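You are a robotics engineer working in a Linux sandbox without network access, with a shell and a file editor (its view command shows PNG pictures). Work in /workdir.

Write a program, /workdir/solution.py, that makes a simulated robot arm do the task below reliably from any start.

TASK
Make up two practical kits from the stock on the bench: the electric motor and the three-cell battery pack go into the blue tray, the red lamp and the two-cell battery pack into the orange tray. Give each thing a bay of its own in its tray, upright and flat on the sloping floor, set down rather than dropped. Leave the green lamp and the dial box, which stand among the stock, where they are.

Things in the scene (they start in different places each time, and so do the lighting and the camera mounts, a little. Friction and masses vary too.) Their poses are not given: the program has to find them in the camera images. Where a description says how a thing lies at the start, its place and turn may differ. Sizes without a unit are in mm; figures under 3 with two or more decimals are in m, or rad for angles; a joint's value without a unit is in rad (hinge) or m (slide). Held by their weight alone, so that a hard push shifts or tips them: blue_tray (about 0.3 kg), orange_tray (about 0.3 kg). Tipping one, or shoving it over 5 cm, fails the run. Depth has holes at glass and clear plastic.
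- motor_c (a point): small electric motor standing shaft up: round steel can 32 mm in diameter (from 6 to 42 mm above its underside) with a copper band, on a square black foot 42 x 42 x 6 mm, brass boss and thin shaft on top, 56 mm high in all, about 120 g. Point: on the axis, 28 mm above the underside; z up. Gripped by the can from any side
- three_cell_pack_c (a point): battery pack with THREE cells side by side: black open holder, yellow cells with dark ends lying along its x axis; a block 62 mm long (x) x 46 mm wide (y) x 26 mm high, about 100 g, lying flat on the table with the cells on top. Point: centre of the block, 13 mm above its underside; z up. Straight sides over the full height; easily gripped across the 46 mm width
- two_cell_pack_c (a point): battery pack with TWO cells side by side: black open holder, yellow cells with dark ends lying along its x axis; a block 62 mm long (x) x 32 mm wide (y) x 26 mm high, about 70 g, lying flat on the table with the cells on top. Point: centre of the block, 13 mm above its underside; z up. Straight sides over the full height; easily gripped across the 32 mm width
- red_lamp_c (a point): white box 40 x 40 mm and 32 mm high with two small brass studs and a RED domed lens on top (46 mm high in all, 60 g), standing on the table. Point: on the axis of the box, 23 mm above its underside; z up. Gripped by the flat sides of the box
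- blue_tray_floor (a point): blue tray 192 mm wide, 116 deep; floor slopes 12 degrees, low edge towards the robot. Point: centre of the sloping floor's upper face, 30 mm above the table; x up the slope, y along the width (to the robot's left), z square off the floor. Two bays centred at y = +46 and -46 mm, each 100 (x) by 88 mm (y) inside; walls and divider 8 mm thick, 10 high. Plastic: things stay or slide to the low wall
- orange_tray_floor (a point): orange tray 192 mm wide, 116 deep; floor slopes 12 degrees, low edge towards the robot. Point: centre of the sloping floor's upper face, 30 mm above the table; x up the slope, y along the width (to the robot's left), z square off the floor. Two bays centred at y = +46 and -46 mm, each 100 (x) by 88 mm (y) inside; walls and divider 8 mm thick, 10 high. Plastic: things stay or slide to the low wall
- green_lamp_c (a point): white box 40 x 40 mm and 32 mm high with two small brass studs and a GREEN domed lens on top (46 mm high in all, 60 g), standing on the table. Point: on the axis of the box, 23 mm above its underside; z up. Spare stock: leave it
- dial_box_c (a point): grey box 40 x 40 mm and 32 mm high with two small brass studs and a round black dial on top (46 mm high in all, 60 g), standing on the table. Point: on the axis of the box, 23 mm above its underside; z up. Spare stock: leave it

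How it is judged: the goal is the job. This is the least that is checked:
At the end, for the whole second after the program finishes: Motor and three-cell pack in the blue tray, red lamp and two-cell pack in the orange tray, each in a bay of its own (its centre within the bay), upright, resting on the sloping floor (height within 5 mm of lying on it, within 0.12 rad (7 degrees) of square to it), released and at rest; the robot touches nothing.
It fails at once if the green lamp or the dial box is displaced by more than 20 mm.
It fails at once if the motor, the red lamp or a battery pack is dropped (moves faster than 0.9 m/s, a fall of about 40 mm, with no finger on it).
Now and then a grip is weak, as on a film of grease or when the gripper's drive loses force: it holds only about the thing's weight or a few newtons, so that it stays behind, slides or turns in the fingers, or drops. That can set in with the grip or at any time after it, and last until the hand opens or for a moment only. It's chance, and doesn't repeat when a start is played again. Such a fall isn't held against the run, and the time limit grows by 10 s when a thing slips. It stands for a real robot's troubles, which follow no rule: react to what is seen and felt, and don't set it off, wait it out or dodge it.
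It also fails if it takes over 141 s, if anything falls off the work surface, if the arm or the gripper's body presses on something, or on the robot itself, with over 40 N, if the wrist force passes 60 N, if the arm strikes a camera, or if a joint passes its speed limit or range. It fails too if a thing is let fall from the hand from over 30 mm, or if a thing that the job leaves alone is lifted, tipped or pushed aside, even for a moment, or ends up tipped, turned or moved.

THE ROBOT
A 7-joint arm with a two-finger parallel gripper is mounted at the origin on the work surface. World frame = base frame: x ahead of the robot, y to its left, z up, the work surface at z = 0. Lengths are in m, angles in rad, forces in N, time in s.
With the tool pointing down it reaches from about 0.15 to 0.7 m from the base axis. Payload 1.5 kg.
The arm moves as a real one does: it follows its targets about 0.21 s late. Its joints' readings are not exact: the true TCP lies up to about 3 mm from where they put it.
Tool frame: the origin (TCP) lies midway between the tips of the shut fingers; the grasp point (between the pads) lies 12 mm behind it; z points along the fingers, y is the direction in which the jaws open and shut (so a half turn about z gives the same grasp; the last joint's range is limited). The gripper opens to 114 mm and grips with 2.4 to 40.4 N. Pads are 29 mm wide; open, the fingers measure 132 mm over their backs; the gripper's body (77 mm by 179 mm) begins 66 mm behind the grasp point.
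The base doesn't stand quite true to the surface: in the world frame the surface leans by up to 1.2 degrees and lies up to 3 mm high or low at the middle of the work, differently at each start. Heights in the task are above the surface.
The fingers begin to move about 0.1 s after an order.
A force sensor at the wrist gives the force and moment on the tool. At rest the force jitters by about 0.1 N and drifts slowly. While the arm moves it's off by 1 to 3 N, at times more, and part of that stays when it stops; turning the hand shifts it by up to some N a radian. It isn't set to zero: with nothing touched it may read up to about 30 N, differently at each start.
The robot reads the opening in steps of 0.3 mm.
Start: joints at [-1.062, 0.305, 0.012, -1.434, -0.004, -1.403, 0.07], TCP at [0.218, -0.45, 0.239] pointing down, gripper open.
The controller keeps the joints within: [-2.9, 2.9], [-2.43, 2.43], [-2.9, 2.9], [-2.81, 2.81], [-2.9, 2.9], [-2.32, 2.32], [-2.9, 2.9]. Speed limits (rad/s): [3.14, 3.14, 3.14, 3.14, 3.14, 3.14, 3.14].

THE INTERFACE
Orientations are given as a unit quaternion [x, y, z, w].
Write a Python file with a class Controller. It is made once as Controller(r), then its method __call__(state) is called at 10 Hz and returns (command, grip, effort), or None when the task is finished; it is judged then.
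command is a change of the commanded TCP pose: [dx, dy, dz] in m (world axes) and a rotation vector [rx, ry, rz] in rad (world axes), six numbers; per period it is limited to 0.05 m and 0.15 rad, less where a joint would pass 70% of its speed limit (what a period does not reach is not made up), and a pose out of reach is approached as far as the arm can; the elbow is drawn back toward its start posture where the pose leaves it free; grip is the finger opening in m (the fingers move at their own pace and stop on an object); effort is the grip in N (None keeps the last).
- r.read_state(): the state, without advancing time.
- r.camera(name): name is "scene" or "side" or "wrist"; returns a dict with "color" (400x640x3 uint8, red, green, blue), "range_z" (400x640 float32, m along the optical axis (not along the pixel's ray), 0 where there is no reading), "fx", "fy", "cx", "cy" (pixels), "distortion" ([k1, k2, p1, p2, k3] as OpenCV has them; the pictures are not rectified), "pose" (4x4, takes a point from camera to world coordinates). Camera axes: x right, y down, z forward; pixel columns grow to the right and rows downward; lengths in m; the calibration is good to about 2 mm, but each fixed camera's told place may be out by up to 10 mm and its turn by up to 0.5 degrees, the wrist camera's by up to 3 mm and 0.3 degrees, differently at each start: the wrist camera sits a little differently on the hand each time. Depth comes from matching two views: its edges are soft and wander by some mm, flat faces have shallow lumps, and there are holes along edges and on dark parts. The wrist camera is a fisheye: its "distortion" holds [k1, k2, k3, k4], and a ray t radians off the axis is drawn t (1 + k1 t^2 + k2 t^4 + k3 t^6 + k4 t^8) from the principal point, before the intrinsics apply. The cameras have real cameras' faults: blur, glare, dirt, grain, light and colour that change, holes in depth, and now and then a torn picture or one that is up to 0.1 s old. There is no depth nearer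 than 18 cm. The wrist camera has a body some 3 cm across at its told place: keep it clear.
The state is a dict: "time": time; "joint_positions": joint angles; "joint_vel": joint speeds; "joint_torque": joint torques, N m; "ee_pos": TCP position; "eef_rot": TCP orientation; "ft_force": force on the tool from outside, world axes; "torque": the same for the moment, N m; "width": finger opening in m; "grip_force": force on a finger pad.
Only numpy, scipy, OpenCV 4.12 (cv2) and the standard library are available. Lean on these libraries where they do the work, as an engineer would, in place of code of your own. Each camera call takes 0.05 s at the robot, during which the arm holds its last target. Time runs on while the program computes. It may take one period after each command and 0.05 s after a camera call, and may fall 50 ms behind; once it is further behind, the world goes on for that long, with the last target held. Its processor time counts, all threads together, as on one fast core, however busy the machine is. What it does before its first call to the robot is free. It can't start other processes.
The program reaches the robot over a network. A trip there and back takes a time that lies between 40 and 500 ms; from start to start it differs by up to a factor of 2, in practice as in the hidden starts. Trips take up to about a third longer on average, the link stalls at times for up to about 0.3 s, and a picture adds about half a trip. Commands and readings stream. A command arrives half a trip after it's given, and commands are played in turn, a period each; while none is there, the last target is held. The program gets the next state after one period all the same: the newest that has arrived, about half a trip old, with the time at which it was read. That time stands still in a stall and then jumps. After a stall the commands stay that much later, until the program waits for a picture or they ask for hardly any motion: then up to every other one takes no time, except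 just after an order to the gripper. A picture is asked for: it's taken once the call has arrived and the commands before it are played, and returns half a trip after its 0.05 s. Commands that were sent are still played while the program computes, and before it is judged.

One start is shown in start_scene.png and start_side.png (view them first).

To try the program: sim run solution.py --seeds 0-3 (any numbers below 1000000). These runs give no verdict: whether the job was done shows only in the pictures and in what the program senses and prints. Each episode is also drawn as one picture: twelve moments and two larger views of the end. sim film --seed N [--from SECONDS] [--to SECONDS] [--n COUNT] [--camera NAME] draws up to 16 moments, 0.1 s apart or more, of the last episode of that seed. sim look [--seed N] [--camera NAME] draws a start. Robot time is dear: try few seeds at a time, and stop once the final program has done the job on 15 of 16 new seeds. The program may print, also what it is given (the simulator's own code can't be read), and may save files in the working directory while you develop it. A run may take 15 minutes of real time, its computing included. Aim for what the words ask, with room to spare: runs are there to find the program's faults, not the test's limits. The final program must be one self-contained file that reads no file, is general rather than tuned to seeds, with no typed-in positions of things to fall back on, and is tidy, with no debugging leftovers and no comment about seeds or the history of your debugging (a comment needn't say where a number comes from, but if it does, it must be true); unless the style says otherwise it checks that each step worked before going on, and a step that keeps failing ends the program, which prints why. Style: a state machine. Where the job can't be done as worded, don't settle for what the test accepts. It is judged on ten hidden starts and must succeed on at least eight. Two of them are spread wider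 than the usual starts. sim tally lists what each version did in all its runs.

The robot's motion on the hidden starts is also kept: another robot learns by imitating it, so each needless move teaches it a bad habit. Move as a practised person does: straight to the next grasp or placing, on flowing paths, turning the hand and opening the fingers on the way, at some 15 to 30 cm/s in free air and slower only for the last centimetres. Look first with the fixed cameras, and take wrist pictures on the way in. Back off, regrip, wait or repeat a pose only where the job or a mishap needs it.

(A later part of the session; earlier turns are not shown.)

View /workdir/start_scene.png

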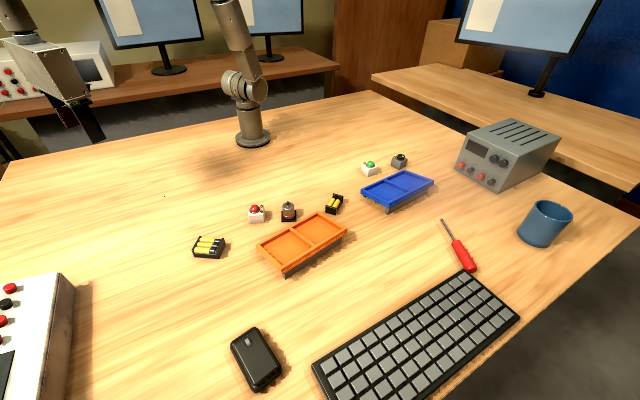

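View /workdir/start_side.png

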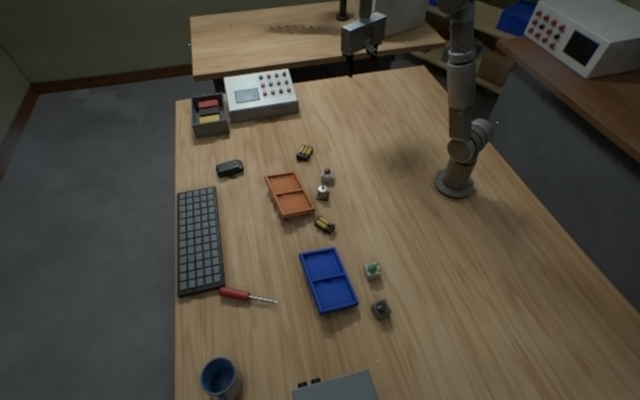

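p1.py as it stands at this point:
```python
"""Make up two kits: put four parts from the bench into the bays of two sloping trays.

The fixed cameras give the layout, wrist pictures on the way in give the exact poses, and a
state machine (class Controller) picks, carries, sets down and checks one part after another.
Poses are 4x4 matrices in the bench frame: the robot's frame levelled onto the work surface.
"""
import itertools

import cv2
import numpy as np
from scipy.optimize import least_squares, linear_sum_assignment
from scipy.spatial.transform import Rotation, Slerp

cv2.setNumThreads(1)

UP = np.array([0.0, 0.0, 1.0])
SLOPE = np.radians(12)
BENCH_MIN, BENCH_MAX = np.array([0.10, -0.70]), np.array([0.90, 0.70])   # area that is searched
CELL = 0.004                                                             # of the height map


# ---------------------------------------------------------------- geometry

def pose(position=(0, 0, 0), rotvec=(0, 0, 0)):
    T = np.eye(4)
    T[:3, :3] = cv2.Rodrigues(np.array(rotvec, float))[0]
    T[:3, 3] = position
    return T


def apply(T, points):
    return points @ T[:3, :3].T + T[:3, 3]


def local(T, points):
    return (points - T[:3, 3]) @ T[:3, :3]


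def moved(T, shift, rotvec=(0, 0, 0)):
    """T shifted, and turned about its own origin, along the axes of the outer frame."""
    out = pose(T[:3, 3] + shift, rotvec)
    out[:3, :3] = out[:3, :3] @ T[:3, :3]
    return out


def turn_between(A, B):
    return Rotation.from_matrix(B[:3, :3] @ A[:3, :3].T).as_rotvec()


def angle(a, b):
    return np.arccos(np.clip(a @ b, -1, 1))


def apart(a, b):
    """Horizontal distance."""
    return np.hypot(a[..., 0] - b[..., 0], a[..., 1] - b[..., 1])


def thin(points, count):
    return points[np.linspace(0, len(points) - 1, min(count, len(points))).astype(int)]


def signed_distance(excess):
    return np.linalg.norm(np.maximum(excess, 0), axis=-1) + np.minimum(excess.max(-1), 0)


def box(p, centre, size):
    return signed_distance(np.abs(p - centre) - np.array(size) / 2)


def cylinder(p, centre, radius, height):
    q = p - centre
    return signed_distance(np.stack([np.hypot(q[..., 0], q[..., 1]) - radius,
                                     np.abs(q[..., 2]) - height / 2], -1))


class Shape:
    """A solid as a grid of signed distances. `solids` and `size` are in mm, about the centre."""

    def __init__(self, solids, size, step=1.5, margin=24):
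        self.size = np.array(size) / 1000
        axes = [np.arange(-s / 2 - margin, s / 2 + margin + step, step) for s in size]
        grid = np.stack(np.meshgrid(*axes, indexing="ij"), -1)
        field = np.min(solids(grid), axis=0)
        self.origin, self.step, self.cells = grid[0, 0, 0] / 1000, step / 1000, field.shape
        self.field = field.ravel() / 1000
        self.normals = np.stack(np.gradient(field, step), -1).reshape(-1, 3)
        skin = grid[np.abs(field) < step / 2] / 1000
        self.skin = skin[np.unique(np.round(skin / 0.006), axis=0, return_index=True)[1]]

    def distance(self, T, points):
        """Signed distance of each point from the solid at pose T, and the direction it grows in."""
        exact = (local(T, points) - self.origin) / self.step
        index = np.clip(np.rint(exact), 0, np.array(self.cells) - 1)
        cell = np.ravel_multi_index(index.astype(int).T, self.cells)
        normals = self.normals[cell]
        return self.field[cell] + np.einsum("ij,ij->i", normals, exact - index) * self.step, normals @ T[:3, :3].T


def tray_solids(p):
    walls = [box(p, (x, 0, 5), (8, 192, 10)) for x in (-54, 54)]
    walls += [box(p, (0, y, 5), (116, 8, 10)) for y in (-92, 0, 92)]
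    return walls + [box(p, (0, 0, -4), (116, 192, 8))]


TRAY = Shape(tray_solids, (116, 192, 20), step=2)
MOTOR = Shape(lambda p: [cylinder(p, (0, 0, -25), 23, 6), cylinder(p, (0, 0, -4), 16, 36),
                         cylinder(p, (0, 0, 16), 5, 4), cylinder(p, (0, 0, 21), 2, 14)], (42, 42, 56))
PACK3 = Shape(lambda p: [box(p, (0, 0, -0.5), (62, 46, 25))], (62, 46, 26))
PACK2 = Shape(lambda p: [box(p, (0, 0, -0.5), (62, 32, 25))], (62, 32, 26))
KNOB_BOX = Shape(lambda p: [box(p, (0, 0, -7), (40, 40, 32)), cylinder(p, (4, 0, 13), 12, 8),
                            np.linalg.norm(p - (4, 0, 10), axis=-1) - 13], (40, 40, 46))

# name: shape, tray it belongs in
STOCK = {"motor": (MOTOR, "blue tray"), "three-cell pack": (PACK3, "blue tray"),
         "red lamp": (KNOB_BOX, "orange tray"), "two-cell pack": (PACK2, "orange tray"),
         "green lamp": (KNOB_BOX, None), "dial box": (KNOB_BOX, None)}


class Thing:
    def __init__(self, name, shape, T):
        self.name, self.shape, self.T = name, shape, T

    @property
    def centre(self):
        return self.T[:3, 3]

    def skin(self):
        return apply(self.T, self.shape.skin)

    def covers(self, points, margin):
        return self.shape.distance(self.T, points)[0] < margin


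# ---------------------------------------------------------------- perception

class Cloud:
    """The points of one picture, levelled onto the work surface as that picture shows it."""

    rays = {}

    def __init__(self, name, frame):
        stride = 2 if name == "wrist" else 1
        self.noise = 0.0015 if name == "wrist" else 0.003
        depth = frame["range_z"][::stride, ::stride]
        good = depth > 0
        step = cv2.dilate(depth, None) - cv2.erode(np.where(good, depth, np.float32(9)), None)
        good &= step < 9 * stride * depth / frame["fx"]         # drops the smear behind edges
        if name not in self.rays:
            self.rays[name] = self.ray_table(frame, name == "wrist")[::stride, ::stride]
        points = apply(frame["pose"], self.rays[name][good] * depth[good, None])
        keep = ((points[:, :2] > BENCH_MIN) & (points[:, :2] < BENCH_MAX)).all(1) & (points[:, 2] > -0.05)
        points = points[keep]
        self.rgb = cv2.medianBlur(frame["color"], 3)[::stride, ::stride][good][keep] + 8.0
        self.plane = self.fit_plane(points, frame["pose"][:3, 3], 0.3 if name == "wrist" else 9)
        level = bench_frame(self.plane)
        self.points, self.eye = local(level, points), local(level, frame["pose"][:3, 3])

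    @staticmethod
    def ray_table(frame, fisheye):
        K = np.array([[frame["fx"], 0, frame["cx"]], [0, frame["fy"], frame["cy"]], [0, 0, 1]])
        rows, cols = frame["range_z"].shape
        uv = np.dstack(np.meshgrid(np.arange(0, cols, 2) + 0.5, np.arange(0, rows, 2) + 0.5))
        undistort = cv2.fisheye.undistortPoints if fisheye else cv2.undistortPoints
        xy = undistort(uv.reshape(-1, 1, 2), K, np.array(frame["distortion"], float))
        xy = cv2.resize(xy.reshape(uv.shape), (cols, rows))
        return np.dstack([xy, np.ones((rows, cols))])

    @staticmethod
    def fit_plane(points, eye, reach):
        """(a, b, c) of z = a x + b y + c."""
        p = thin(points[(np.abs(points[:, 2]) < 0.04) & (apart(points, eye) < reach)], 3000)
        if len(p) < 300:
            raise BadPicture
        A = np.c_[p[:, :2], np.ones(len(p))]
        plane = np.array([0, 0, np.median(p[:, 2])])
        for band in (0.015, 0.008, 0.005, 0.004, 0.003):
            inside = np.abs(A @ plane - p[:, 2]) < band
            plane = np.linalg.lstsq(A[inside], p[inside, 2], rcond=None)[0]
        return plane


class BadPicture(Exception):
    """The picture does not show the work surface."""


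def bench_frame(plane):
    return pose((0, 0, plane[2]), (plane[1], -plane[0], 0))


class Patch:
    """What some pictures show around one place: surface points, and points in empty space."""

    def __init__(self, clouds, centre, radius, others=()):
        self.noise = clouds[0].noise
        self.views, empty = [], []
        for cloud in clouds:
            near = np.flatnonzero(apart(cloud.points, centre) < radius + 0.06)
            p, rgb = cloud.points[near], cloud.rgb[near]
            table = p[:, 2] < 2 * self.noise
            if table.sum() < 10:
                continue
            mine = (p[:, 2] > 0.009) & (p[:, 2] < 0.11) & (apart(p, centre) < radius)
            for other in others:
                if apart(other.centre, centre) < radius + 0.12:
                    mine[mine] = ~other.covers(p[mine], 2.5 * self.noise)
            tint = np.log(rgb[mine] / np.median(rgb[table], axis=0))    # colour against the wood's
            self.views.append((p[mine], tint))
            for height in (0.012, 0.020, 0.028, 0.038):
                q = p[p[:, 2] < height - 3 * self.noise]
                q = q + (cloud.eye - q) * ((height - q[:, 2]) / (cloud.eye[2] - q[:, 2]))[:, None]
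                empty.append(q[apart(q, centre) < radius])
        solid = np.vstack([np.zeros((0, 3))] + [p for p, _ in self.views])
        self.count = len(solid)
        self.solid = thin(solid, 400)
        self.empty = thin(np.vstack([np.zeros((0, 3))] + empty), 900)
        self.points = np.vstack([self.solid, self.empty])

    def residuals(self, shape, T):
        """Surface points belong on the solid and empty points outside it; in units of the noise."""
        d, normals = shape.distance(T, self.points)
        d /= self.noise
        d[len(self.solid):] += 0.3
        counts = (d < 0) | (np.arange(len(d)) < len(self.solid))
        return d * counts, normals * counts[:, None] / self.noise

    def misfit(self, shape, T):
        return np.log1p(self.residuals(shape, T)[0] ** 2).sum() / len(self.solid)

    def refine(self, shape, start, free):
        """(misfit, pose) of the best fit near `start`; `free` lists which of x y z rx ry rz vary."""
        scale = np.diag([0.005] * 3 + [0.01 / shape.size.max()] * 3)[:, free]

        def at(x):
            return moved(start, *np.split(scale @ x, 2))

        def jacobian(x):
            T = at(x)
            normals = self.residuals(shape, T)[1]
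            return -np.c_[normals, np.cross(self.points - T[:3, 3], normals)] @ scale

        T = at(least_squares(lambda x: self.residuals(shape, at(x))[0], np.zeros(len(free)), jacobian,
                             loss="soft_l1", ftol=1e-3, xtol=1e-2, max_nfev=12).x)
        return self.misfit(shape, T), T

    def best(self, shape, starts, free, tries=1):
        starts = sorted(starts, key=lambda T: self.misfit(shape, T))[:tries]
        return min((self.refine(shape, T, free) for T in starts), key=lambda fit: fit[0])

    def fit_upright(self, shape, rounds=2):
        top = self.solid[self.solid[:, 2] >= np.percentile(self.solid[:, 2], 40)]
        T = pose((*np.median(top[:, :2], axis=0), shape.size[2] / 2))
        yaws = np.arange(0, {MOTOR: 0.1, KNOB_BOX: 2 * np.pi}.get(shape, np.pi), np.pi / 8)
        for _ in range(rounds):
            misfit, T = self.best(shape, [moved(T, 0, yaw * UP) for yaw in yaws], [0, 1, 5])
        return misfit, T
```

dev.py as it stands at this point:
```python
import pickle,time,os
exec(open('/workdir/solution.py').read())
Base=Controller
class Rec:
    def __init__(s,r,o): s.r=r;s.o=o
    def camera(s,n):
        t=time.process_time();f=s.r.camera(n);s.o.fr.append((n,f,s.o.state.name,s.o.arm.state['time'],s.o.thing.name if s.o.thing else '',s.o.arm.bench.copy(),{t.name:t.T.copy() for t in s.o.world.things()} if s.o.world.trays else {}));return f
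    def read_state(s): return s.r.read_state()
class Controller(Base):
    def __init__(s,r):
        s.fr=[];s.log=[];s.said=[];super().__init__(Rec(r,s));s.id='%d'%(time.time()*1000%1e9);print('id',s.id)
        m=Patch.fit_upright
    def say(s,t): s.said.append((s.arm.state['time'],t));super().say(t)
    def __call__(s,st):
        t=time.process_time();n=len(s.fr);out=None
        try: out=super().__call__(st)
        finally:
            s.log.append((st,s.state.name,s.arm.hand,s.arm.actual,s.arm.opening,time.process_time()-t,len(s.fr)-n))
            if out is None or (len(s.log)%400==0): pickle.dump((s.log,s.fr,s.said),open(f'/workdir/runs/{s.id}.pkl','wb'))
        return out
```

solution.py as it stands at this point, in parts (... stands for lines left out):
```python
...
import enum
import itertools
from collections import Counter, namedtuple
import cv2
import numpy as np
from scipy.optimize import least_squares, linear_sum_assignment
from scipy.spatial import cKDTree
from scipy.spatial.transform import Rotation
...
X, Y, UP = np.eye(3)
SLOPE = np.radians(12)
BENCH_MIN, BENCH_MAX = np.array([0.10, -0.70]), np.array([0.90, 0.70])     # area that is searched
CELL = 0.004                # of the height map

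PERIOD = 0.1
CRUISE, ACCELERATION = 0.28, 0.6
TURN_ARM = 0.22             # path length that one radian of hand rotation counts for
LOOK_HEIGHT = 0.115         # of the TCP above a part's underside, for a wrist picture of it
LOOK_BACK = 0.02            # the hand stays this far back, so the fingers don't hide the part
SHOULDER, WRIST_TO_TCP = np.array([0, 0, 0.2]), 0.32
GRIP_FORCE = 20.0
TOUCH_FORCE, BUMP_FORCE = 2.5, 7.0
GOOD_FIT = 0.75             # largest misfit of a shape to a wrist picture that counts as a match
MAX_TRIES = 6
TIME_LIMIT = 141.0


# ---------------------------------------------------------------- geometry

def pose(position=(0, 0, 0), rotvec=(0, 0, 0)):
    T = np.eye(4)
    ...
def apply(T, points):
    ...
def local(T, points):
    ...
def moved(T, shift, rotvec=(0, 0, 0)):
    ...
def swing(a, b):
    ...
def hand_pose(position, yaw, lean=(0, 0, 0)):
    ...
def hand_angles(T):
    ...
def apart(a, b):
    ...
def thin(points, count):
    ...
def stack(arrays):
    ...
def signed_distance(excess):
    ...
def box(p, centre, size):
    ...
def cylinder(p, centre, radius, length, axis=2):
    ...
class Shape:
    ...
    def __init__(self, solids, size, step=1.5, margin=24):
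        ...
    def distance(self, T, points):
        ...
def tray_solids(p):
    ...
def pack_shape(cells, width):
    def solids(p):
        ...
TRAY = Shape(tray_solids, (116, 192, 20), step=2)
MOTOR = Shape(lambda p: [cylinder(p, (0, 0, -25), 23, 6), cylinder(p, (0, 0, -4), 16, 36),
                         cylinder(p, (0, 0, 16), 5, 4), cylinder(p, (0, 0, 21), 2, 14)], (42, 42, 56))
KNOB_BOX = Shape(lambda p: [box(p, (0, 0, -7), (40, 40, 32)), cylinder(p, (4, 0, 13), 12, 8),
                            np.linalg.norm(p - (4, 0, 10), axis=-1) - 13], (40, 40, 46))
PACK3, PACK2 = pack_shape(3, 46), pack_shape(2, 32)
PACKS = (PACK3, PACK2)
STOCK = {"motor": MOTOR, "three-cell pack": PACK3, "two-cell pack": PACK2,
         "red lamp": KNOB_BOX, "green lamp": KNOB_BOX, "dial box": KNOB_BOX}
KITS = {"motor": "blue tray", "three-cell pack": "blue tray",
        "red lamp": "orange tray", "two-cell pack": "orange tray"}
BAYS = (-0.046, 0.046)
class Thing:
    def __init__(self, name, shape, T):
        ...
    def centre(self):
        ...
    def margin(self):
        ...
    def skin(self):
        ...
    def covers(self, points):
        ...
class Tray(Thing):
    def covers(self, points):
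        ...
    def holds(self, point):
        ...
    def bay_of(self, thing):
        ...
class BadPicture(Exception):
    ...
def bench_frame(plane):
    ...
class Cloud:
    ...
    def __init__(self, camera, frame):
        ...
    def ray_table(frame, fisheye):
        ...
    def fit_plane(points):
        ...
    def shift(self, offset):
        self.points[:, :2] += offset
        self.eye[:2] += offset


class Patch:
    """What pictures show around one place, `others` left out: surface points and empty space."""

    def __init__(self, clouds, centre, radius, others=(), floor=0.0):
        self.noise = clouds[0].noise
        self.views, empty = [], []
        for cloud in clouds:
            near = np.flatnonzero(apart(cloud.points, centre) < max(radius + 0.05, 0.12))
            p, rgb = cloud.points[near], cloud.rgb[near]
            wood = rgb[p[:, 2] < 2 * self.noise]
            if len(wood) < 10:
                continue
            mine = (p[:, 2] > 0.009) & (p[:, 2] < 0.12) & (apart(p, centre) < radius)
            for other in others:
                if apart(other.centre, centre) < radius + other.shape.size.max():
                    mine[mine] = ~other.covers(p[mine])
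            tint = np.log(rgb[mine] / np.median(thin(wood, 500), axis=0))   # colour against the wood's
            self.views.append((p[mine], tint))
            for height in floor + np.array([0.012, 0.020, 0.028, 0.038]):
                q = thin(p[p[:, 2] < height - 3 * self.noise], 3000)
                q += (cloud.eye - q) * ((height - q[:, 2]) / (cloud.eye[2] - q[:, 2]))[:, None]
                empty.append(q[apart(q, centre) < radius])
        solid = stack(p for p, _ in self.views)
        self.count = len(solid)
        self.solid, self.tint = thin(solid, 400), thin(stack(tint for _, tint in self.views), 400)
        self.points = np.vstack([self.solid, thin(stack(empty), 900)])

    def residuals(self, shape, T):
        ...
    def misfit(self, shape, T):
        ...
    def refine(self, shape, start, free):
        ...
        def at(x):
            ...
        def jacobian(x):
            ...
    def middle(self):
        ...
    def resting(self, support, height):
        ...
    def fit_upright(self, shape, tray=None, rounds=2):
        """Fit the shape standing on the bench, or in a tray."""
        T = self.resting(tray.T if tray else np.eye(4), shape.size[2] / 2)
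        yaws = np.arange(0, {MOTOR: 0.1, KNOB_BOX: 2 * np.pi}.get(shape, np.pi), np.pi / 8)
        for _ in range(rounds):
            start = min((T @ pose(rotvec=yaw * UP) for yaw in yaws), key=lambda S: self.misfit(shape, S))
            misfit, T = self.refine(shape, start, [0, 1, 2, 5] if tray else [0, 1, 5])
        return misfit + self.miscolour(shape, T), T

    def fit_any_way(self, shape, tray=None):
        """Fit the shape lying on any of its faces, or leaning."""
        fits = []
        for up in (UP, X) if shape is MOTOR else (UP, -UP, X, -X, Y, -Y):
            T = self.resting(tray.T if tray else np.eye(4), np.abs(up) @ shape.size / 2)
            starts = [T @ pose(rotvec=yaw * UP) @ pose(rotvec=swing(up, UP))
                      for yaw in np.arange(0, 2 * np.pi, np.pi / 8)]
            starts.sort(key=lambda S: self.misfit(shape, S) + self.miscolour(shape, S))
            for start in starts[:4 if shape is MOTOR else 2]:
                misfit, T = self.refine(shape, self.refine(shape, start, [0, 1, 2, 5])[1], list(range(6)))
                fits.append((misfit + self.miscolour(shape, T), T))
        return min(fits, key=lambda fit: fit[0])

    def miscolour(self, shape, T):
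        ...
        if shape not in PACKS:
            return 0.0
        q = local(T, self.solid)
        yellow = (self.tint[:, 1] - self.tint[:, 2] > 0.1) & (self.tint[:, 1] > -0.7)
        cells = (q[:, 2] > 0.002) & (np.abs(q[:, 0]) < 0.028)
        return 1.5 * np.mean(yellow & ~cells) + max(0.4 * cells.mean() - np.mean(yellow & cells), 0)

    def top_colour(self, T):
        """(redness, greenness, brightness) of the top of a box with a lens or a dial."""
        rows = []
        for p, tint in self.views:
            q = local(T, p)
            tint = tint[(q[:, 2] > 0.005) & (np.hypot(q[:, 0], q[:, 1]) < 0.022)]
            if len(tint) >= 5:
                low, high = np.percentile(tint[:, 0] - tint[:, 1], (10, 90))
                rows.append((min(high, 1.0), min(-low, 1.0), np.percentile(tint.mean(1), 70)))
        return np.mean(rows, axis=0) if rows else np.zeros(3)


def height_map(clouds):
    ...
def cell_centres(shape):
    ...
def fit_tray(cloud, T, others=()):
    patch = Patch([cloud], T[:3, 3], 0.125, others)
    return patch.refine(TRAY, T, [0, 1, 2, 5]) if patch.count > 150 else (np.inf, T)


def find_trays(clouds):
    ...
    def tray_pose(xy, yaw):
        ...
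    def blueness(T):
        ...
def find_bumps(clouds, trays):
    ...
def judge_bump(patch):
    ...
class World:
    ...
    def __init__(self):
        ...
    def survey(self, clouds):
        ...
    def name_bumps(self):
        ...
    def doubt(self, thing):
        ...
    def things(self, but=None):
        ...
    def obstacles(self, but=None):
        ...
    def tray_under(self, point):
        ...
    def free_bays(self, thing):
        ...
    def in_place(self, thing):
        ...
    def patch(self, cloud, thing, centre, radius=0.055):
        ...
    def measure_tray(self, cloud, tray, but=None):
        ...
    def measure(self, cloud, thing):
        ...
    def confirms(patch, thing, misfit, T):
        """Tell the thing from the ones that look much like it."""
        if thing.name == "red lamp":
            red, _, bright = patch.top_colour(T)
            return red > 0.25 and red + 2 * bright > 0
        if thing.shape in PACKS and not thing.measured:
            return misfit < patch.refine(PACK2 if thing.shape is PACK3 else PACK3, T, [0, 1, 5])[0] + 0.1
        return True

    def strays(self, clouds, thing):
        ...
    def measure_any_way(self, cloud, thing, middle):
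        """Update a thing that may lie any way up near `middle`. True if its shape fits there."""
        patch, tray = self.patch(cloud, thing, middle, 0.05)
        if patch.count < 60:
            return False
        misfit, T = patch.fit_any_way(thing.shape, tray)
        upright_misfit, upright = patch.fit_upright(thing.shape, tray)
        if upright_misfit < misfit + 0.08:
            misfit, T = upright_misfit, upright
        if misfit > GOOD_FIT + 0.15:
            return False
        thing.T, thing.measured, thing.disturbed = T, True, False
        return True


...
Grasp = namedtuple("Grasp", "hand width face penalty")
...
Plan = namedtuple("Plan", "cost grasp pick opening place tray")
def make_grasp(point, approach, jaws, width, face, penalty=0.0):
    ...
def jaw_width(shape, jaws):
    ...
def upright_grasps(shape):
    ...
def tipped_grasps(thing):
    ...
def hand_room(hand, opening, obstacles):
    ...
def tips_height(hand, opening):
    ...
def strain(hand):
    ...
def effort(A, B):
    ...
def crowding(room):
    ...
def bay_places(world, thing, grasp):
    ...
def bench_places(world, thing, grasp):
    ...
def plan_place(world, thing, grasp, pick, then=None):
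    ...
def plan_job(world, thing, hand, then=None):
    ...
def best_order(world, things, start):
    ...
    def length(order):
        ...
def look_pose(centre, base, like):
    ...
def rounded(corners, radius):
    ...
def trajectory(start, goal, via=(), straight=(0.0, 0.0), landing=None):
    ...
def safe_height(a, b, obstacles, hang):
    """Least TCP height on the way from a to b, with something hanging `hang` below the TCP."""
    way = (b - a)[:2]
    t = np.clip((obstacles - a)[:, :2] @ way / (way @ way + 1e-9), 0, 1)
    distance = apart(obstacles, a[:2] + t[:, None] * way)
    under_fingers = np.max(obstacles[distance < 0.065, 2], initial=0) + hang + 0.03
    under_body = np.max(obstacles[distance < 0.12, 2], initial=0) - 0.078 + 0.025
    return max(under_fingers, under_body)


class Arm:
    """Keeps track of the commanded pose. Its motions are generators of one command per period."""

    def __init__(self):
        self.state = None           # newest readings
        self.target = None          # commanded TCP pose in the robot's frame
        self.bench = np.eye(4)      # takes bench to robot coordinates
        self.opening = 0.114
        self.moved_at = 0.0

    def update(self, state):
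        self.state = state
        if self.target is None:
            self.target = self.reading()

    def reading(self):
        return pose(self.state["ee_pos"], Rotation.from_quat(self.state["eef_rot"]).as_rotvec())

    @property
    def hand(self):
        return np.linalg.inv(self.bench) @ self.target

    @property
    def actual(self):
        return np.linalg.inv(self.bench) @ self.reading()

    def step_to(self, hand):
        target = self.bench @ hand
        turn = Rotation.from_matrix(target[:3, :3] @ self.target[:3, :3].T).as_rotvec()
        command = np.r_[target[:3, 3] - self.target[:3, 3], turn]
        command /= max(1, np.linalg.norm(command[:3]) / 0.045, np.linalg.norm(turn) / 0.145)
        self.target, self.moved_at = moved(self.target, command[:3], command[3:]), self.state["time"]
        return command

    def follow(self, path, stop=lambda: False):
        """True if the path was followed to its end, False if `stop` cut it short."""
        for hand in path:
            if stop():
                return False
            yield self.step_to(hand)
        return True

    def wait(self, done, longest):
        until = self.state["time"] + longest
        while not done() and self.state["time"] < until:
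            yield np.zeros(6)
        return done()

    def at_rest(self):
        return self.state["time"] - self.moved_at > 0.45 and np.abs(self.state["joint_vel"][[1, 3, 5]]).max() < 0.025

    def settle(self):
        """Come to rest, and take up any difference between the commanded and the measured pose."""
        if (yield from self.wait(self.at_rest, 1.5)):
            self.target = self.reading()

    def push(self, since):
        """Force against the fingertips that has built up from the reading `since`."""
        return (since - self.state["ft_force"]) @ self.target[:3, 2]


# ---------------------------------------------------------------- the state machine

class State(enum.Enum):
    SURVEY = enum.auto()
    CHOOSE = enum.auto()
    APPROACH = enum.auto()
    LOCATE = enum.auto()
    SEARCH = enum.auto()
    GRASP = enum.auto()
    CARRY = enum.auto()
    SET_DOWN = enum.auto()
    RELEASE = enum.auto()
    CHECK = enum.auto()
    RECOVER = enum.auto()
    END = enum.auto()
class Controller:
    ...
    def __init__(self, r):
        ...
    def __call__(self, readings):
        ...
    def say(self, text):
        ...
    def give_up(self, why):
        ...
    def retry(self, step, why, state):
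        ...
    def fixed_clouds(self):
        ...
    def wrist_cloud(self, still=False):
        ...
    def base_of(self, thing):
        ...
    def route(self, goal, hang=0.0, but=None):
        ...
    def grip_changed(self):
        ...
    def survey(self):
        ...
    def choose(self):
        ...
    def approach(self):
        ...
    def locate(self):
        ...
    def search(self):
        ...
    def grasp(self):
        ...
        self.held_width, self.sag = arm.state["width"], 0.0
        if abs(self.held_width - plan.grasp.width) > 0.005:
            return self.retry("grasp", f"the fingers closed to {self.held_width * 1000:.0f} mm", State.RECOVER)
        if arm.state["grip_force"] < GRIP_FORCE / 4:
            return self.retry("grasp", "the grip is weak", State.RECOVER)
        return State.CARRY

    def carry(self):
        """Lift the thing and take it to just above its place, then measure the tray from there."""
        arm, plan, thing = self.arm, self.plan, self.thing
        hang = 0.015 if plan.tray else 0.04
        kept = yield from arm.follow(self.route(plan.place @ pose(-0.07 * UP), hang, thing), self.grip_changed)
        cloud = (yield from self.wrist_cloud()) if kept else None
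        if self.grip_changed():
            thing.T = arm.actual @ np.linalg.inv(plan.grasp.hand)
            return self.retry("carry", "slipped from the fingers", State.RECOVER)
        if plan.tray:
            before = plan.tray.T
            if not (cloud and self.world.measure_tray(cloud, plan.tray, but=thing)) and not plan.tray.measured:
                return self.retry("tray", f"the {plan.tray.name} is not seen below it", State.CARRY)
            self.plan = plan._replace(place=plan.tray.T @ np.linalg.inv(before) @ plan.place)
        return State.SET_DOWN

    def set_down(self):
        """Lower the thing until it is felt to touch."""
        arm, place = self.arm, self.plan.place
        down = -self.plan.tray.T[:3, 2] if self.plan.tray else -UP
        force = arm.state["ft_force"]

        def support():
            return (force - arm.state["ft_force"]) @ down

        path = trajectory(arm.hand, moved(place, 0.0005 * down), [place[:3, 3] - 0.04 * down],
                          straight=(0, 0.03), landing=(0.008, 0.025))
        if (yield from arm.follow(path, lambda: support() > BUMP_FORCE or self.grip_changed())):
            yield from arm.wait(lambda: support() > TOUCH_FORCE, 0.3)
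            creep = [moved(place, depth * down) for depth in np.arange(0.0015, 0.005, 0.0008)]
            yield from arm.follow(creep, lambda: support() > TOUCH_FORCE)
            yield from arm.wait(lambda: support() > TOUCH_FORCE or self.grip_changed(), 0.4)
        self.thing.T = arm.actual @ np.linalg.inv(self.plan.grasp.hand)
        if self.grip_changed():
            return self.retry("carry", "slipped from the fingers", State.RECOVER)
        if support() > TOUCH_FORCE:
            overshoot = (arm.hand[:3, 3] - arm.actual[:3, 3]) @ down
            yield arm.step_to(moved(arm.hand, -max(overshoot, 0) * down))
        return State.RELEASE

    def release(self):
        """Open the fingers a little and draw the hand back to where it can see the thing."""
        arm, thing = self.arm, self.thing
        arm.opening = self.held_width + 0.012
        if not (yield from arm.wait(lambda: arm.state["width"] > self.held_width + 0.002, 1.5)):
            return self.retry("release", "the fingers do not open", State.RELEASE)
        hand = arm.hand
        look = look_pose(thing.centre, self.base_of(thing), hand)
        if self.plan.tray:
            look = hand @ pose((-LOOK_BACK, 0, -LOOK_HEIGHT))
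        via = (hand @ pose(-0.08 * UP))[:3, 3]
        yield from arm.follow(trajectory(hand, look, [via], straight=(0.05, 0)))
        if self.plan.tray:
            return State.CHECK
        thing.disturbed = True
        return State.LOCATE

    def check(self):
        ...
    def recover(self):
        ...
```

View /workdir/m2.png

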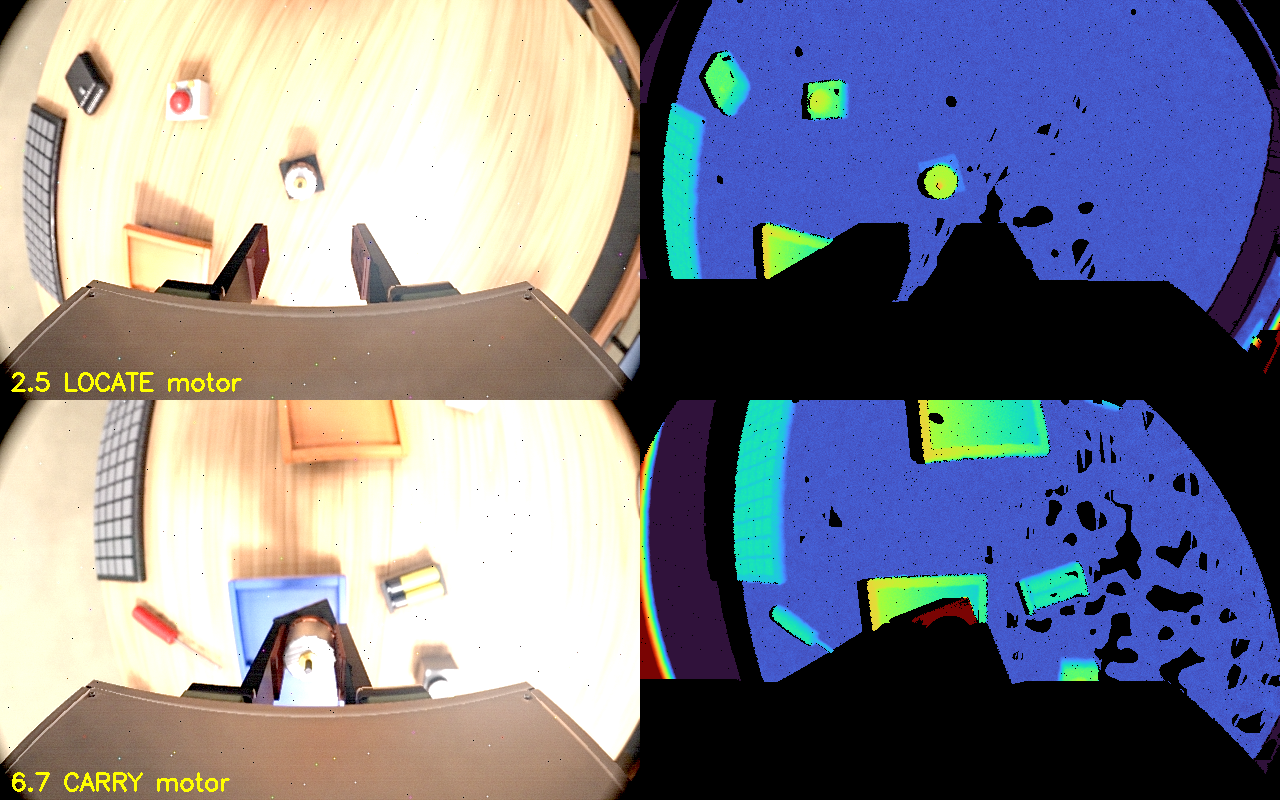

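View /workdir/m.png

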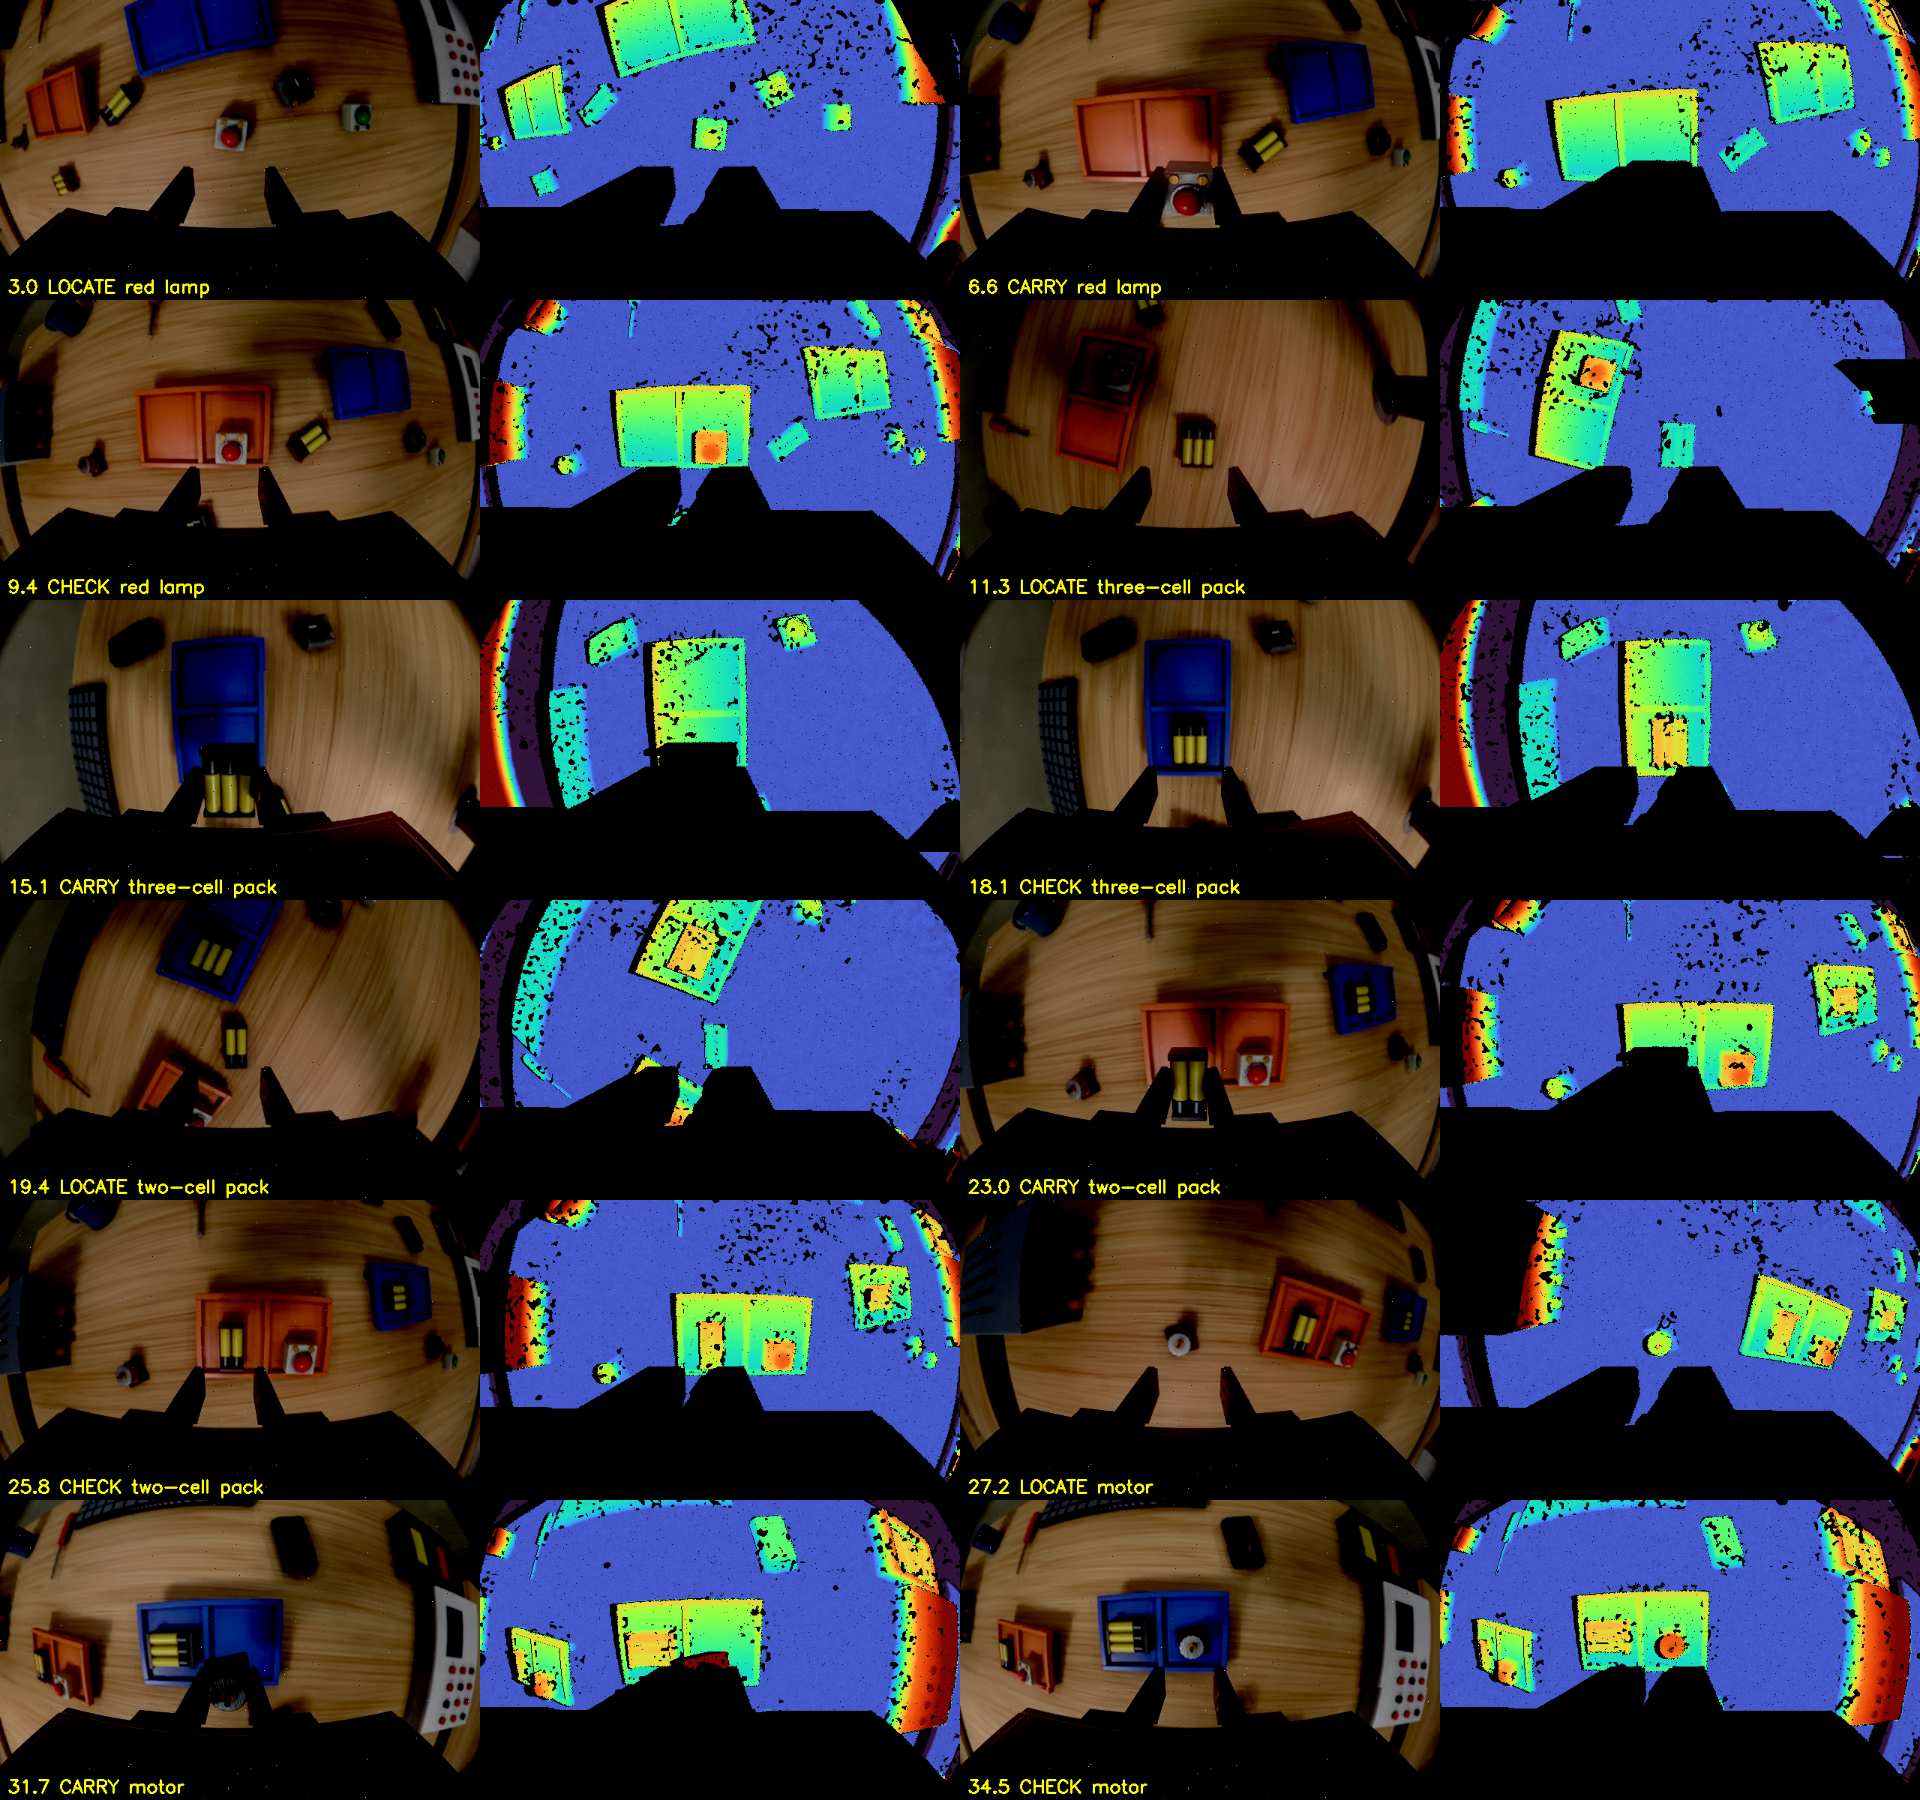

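```bash
cd /workdir; cat > ed.py <<'E'
def edit(*pairs,fn='/workdir/solution.py'):
    s=open(fn).read()
    for a,b in pairs:
        if isinstance(a,tuple):
            i=s.index(a[0]);j=s.index(a[1],i);s=s[:i]+b+s[j:]
        else:
            assert s.count(a)==1,(s.count(a),a);s=s.replace(a,b)
    open(fn,'w').write(s)
E
python3 - <<'E'
from ed import edit
edit(
("others=(), floor=0.0):","others=(), floor=0.0, ceiling=0.12):"),
("(p[:, 2] < 0.12) & (apart","(p[:, 2] < ceiling) & (apart"),
("Patch([cloud], T[:3, 3], 0.125, others)","Patch([cloud], T[:3, 3], 0.125, others, ceiling=0.06)"),
("        return misfit + self.miscolour(shape, T), T\n\n    def fit_any_way","        return misfit, T\n\n    def fit_any_way"),
('''        fits = []
        for up in''','''        misfit, T = self.fit_upright(shape, tray)
        fits = [(misfit + self.miscolour(shape, T) - 0.08, T)]      # upright is the likeliest
        for up in'''),
("        return min(fits, key=lambda fit: fit[0])\n","        T = min(fits, key=lambda fit: fit[0])[1]\n        return self.misfit(shape, T), T\n"),
('''        upright_misfit, upright = patch.fit_upright(thing.shape, tray)
        if upright_misfit < misfit + 0.08:
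            misfit, T = upright_misfit, upright
        if misfit > GOOD_FIT + 0.15:''','''        if misfit > GOOD_FIT or (thing.name == "red lamp" and patch.lens_redness(T) < RED_LENS):'''),
('''            red, _, bright = patch.top_colour(T)
            return red > 0.25 and red + 2 * bright > 0
''','''            return thing.measured or patch.lens_redness(T) > RED_LENS
'''),
('''    def top_colour(self, T):''','''    def lens_redness(self, T):
        """How much redder the lens is than the box it sits on, whatever the light."""
        redness, on_top = self.tint[:, 0] - self.tint[:, 1], local(T, self.solid)[:, 2] > 0.013
        if not 5 <= on_top.sum() <= len(on_top) - 5:
            return 0.0
        return np.percentile(redness[on_top], 70) - np.percentile(redness[~on_top], 30)

    def top_colour(self, T):'''),
("MAX_TRIES = 6","RED_LENS = 0.3              # least lens_redness of the red lamp\nMAX_TRIES = 6"),
("GRIP_FORCE = 20.0","GRIP_FORCE = 16.0"),
(("    def carry(self):","    def release(self):"),'''    def carry(self):
        """Lift the thing and take it to just above its place, then measure the tray from there."""
        arm, plan, thing = self.arm, self.plan, self.thing
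        hang = self.sag + (0.015 if plan.tray else 0.04)
        above = plan.place @ pose(-(0.07 + self.sag) * UP)
        if not (yield from arm.follow(self.route(above, hang, thing), self.grip_changed)):
            return State.SLIP
        cloud = yield from self.wrist_cloud()
        if cloud and plan.tray:
            before = plan.tray.T
            self.world.measure_tray(cloud, plan.tray, but=thing)
            self.plan = plan._replace(place=plan.tray.T @ np.linalg.inv(before) @ plan.place)
        return State.SET_DOWN

    def set_down(self):
        """Lower the thing until it is felt to touch."""
        arm, place = self.arm, self.plan.place
        down = -self.plan.tray.T[:3, 2] if self.plan.tray else -UP
        force = arm.state["ft_force"]

        def support():
            return (force - arm.state["ft_force"]) @ down

        path = trajectory(arm.hand, place, [place[:3, 3] - (0.04 + self.sag) * down],
                          straight=(0, 0.03), landing=(0.008 + self.sag, 0.03))
        if (yield from arm.follow(path, lambda: support() > BUMP_FORCE or self.grip_changed())):
            yield from arm.wait(lambda: support() > TOUCH_FORCE, 0.3)
            creep = [moved(place, depth * down) for depth in np.arange(0.001, 0.0045, 0.0008)]
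            yield from arm.follow(creep, lambda: support() > TOUCH_FORCE)
            yield from arm.wait(lambda: support() > TOUCH_FORCE or self.grip_changed(), 0.4)
        if self.grip_changed():
            return State.SLIP
        if support() > TOUCH_FORCE:
            overshoot = (arm.hand[:3, 3] - arm.actual[:3, 3]) @ down
            yield arm.step_to(moved(arm.hand, -max(overshoot, 0) * down))
        self.thing.T = place @ np.linalg.inv(self.plan.grasp.hand)
        return State.RELEASE

    def slip(self):
        """The fingers have moved: see whether they close on nothing or on a narrower part."""
        arm = self.arm
        self.thing.T = arm.actual @ np.linalg.inv(self.plan.grasp.hand)
        for _ in range(8):
            width = arm.state["width"]
            yield from arm.wait(lambda: arm.state["width"] < EMPTY, 0.19)
            if arm.state["width"] < EMPTY or abs(arm.state["width"] - width) < 0.001:
                break
        if arm.state["width"] < EMPTY:
            return self.retry("carry", "slipped out of the fingers", State.RECOVER)
        self.held_width, self.sag = arm.state["width"], 0.035
        return self.retry("carry", "slid in the fingers", State.CARRY)

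'''),
("    RELEASE = enum.auto()\n","    SLIP = enum.auto()\n    RELEASE = enum.auto()\n"),
("TOUCH_FORCE, BUMP","EMPTY = 0.0015              # opening below which the fingers hold nothing\nTOUCH_FORCE, BUMP"),
)
E
sed -i 's/^        m=Patch.fit_upright$//' dev.py; sim run dev.py --seeds 3-10 | grep -v -e drawn -e printed
```

```text
seed 3: ran (49.24 s, 1.94 s of it while the program computed)
  peaks (forces smoothed over 0.04 s; joint_speed as a share of its limit): {'wrist_N': 13.51, 'joint_speed': 0.46}
    id 217966262
      11.7 s  three-cell pack: stands in the blue tray
      20.5 s  two-cell pack: stands in the orange tray
      28.8 s  red lamp: not seen standing in its bay
      29.6 s  red lamp: not seen where it was expected
      29.6 s  red lamp: found with the fixed cameras
      31.9 s  red lamp: not seen where it was expected
      31.9 s  red lamp: found with the fixed cameras
      34.0 s  red lamp: not seen where it was expected
      34.0 s  red lamp: found with the fixed cameras
      36.6 s  red lamp: not seen where it was expected
      36.6 s  red lamp: found with the fixed cameras
      44.4 s  red lamp: not seen standing in its bay
      45.2 s  red lamp: not seen where it was expected
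      45.2 s  red lamp: found with the fixed cameras
      47.4 s  stopping: red lamp: not seen where it was expected, 6 times
seed 4: ran (36.33 s, 0.13 s of it while the program computed)
  peaks (forces smoothed over 0.04 s; joint_speed as a share of its limit): {'wrist_N': 6.63, 'joint_speed': 0.31}
    id 217965810
       9.6 s  three-cell pack: stands in the blue tray
      17.9 s  two-cell pack: stands in the orange tray
      25.8 s  red lamp: stands in the orange tray
      34.8 s  motor: stands in the blue tray
      34.8 s  both kits are made up
seed 5: ran (34.39 s, 0.15 s of it while the program computed)
  peaks (forces smoothed over 0.04 s; joint_speed as a share of its limit): {'wrist_N': 9.47, 'joint_speed': 0.43}
    id 217966236
       9.2 s  motor: stands in the blue tray
      18.3 s  two-cell pack: stands in the orange tray
      25.3 s  red lamp: stands in the orange tray
      32.9 s  three-cell pack: stands in the blue tray
      32.9 s  both kits are made up
seed 6: ran (35.85 s, 0.15 s of it while the program computed)
  peaks (forces smoothed over 0.04 s; joint_speed as a share of its limit): {'wrist_N': 10.34, 'joint_speed': 0.37}
    id 217966170
       9.6 s  three-cell pack: stands in the blue tray
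      17.8 s  red lamp: stands in the orange tray
      26.2 s  two-cell pack: stands in the orange tray
      34.2 s  motor: stands in the blue tray
      34.2 s  both kits are made up
seed 7: ran (36.61 s, 0.17 s of it while the program computed)
  peaks (forces smoothed over 0.04 s; joint_speed as a share of its limit): {'wrist_N': 7.73, 'joint_speed': 0.4}
    id 218047955
       9.3 s  motor: stands in the blue tray
      17.5 s  red lamp: stands in the orange tray
      26.9 s  three-cell pack: stands in the blue tray
      35.0 s  two-cell pack: stands in the orange tray
      35.0 s  both kits are made up
seed 8: ran (36.32 s, 0.12 s of it while the program computed)
  peaks (forces smoothed over 0.04 s; joint_speed as a share of its limit): {'wrist_N': 10.28, 'joint_speed': 0.26}
    id 218052736
       9.3 s  motor: stands in the blue tray
      17.0 s  three-cell pack: stands in the blue tray
      25.8 s  two-cell pack: stands in the orange tray
      34.7 s  red lamp: stands in the orange tray
      34.7 s  both kits are made up
seed 9: ran (35.08 s, 0.12 s of it while the program computed)
  peaks (forces smoothed over 0.04 s; joint_speed as a share of its limit): {'wrist_N': 10.18, 'joint_speed': 0.35}
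    id 218056477
       9.7 s  two-cell pack: stands in the orange tray
      17.0 s  red lamp: stands in the orange tray
      25.9 s  three-cell pack: stands in the blue tray
      33.5 s  motor: stands in the blue tray
      33.5 s  both kits are made up
seed 10: ran (39.53 s, 0.23 s of it while the program computed)
  peaks (forces smoothed over 0.04 s; joint_speed as a share of its limit): {'wrist_N': 7.73, 'joint_speed': 0.4}
    id 218134329
       8.6 s  motor: stands in the blue tray
      16.8 s  red lamp: stands in the orange tray
      21.2 s  two-cell pack: slipped out of the fingers
      29.1 s  two-cell pack: stands in the orange tray
      38.0 s  three-cell pack: stands in the blue tray
      38.0 s  both kits are made up
8 run
```

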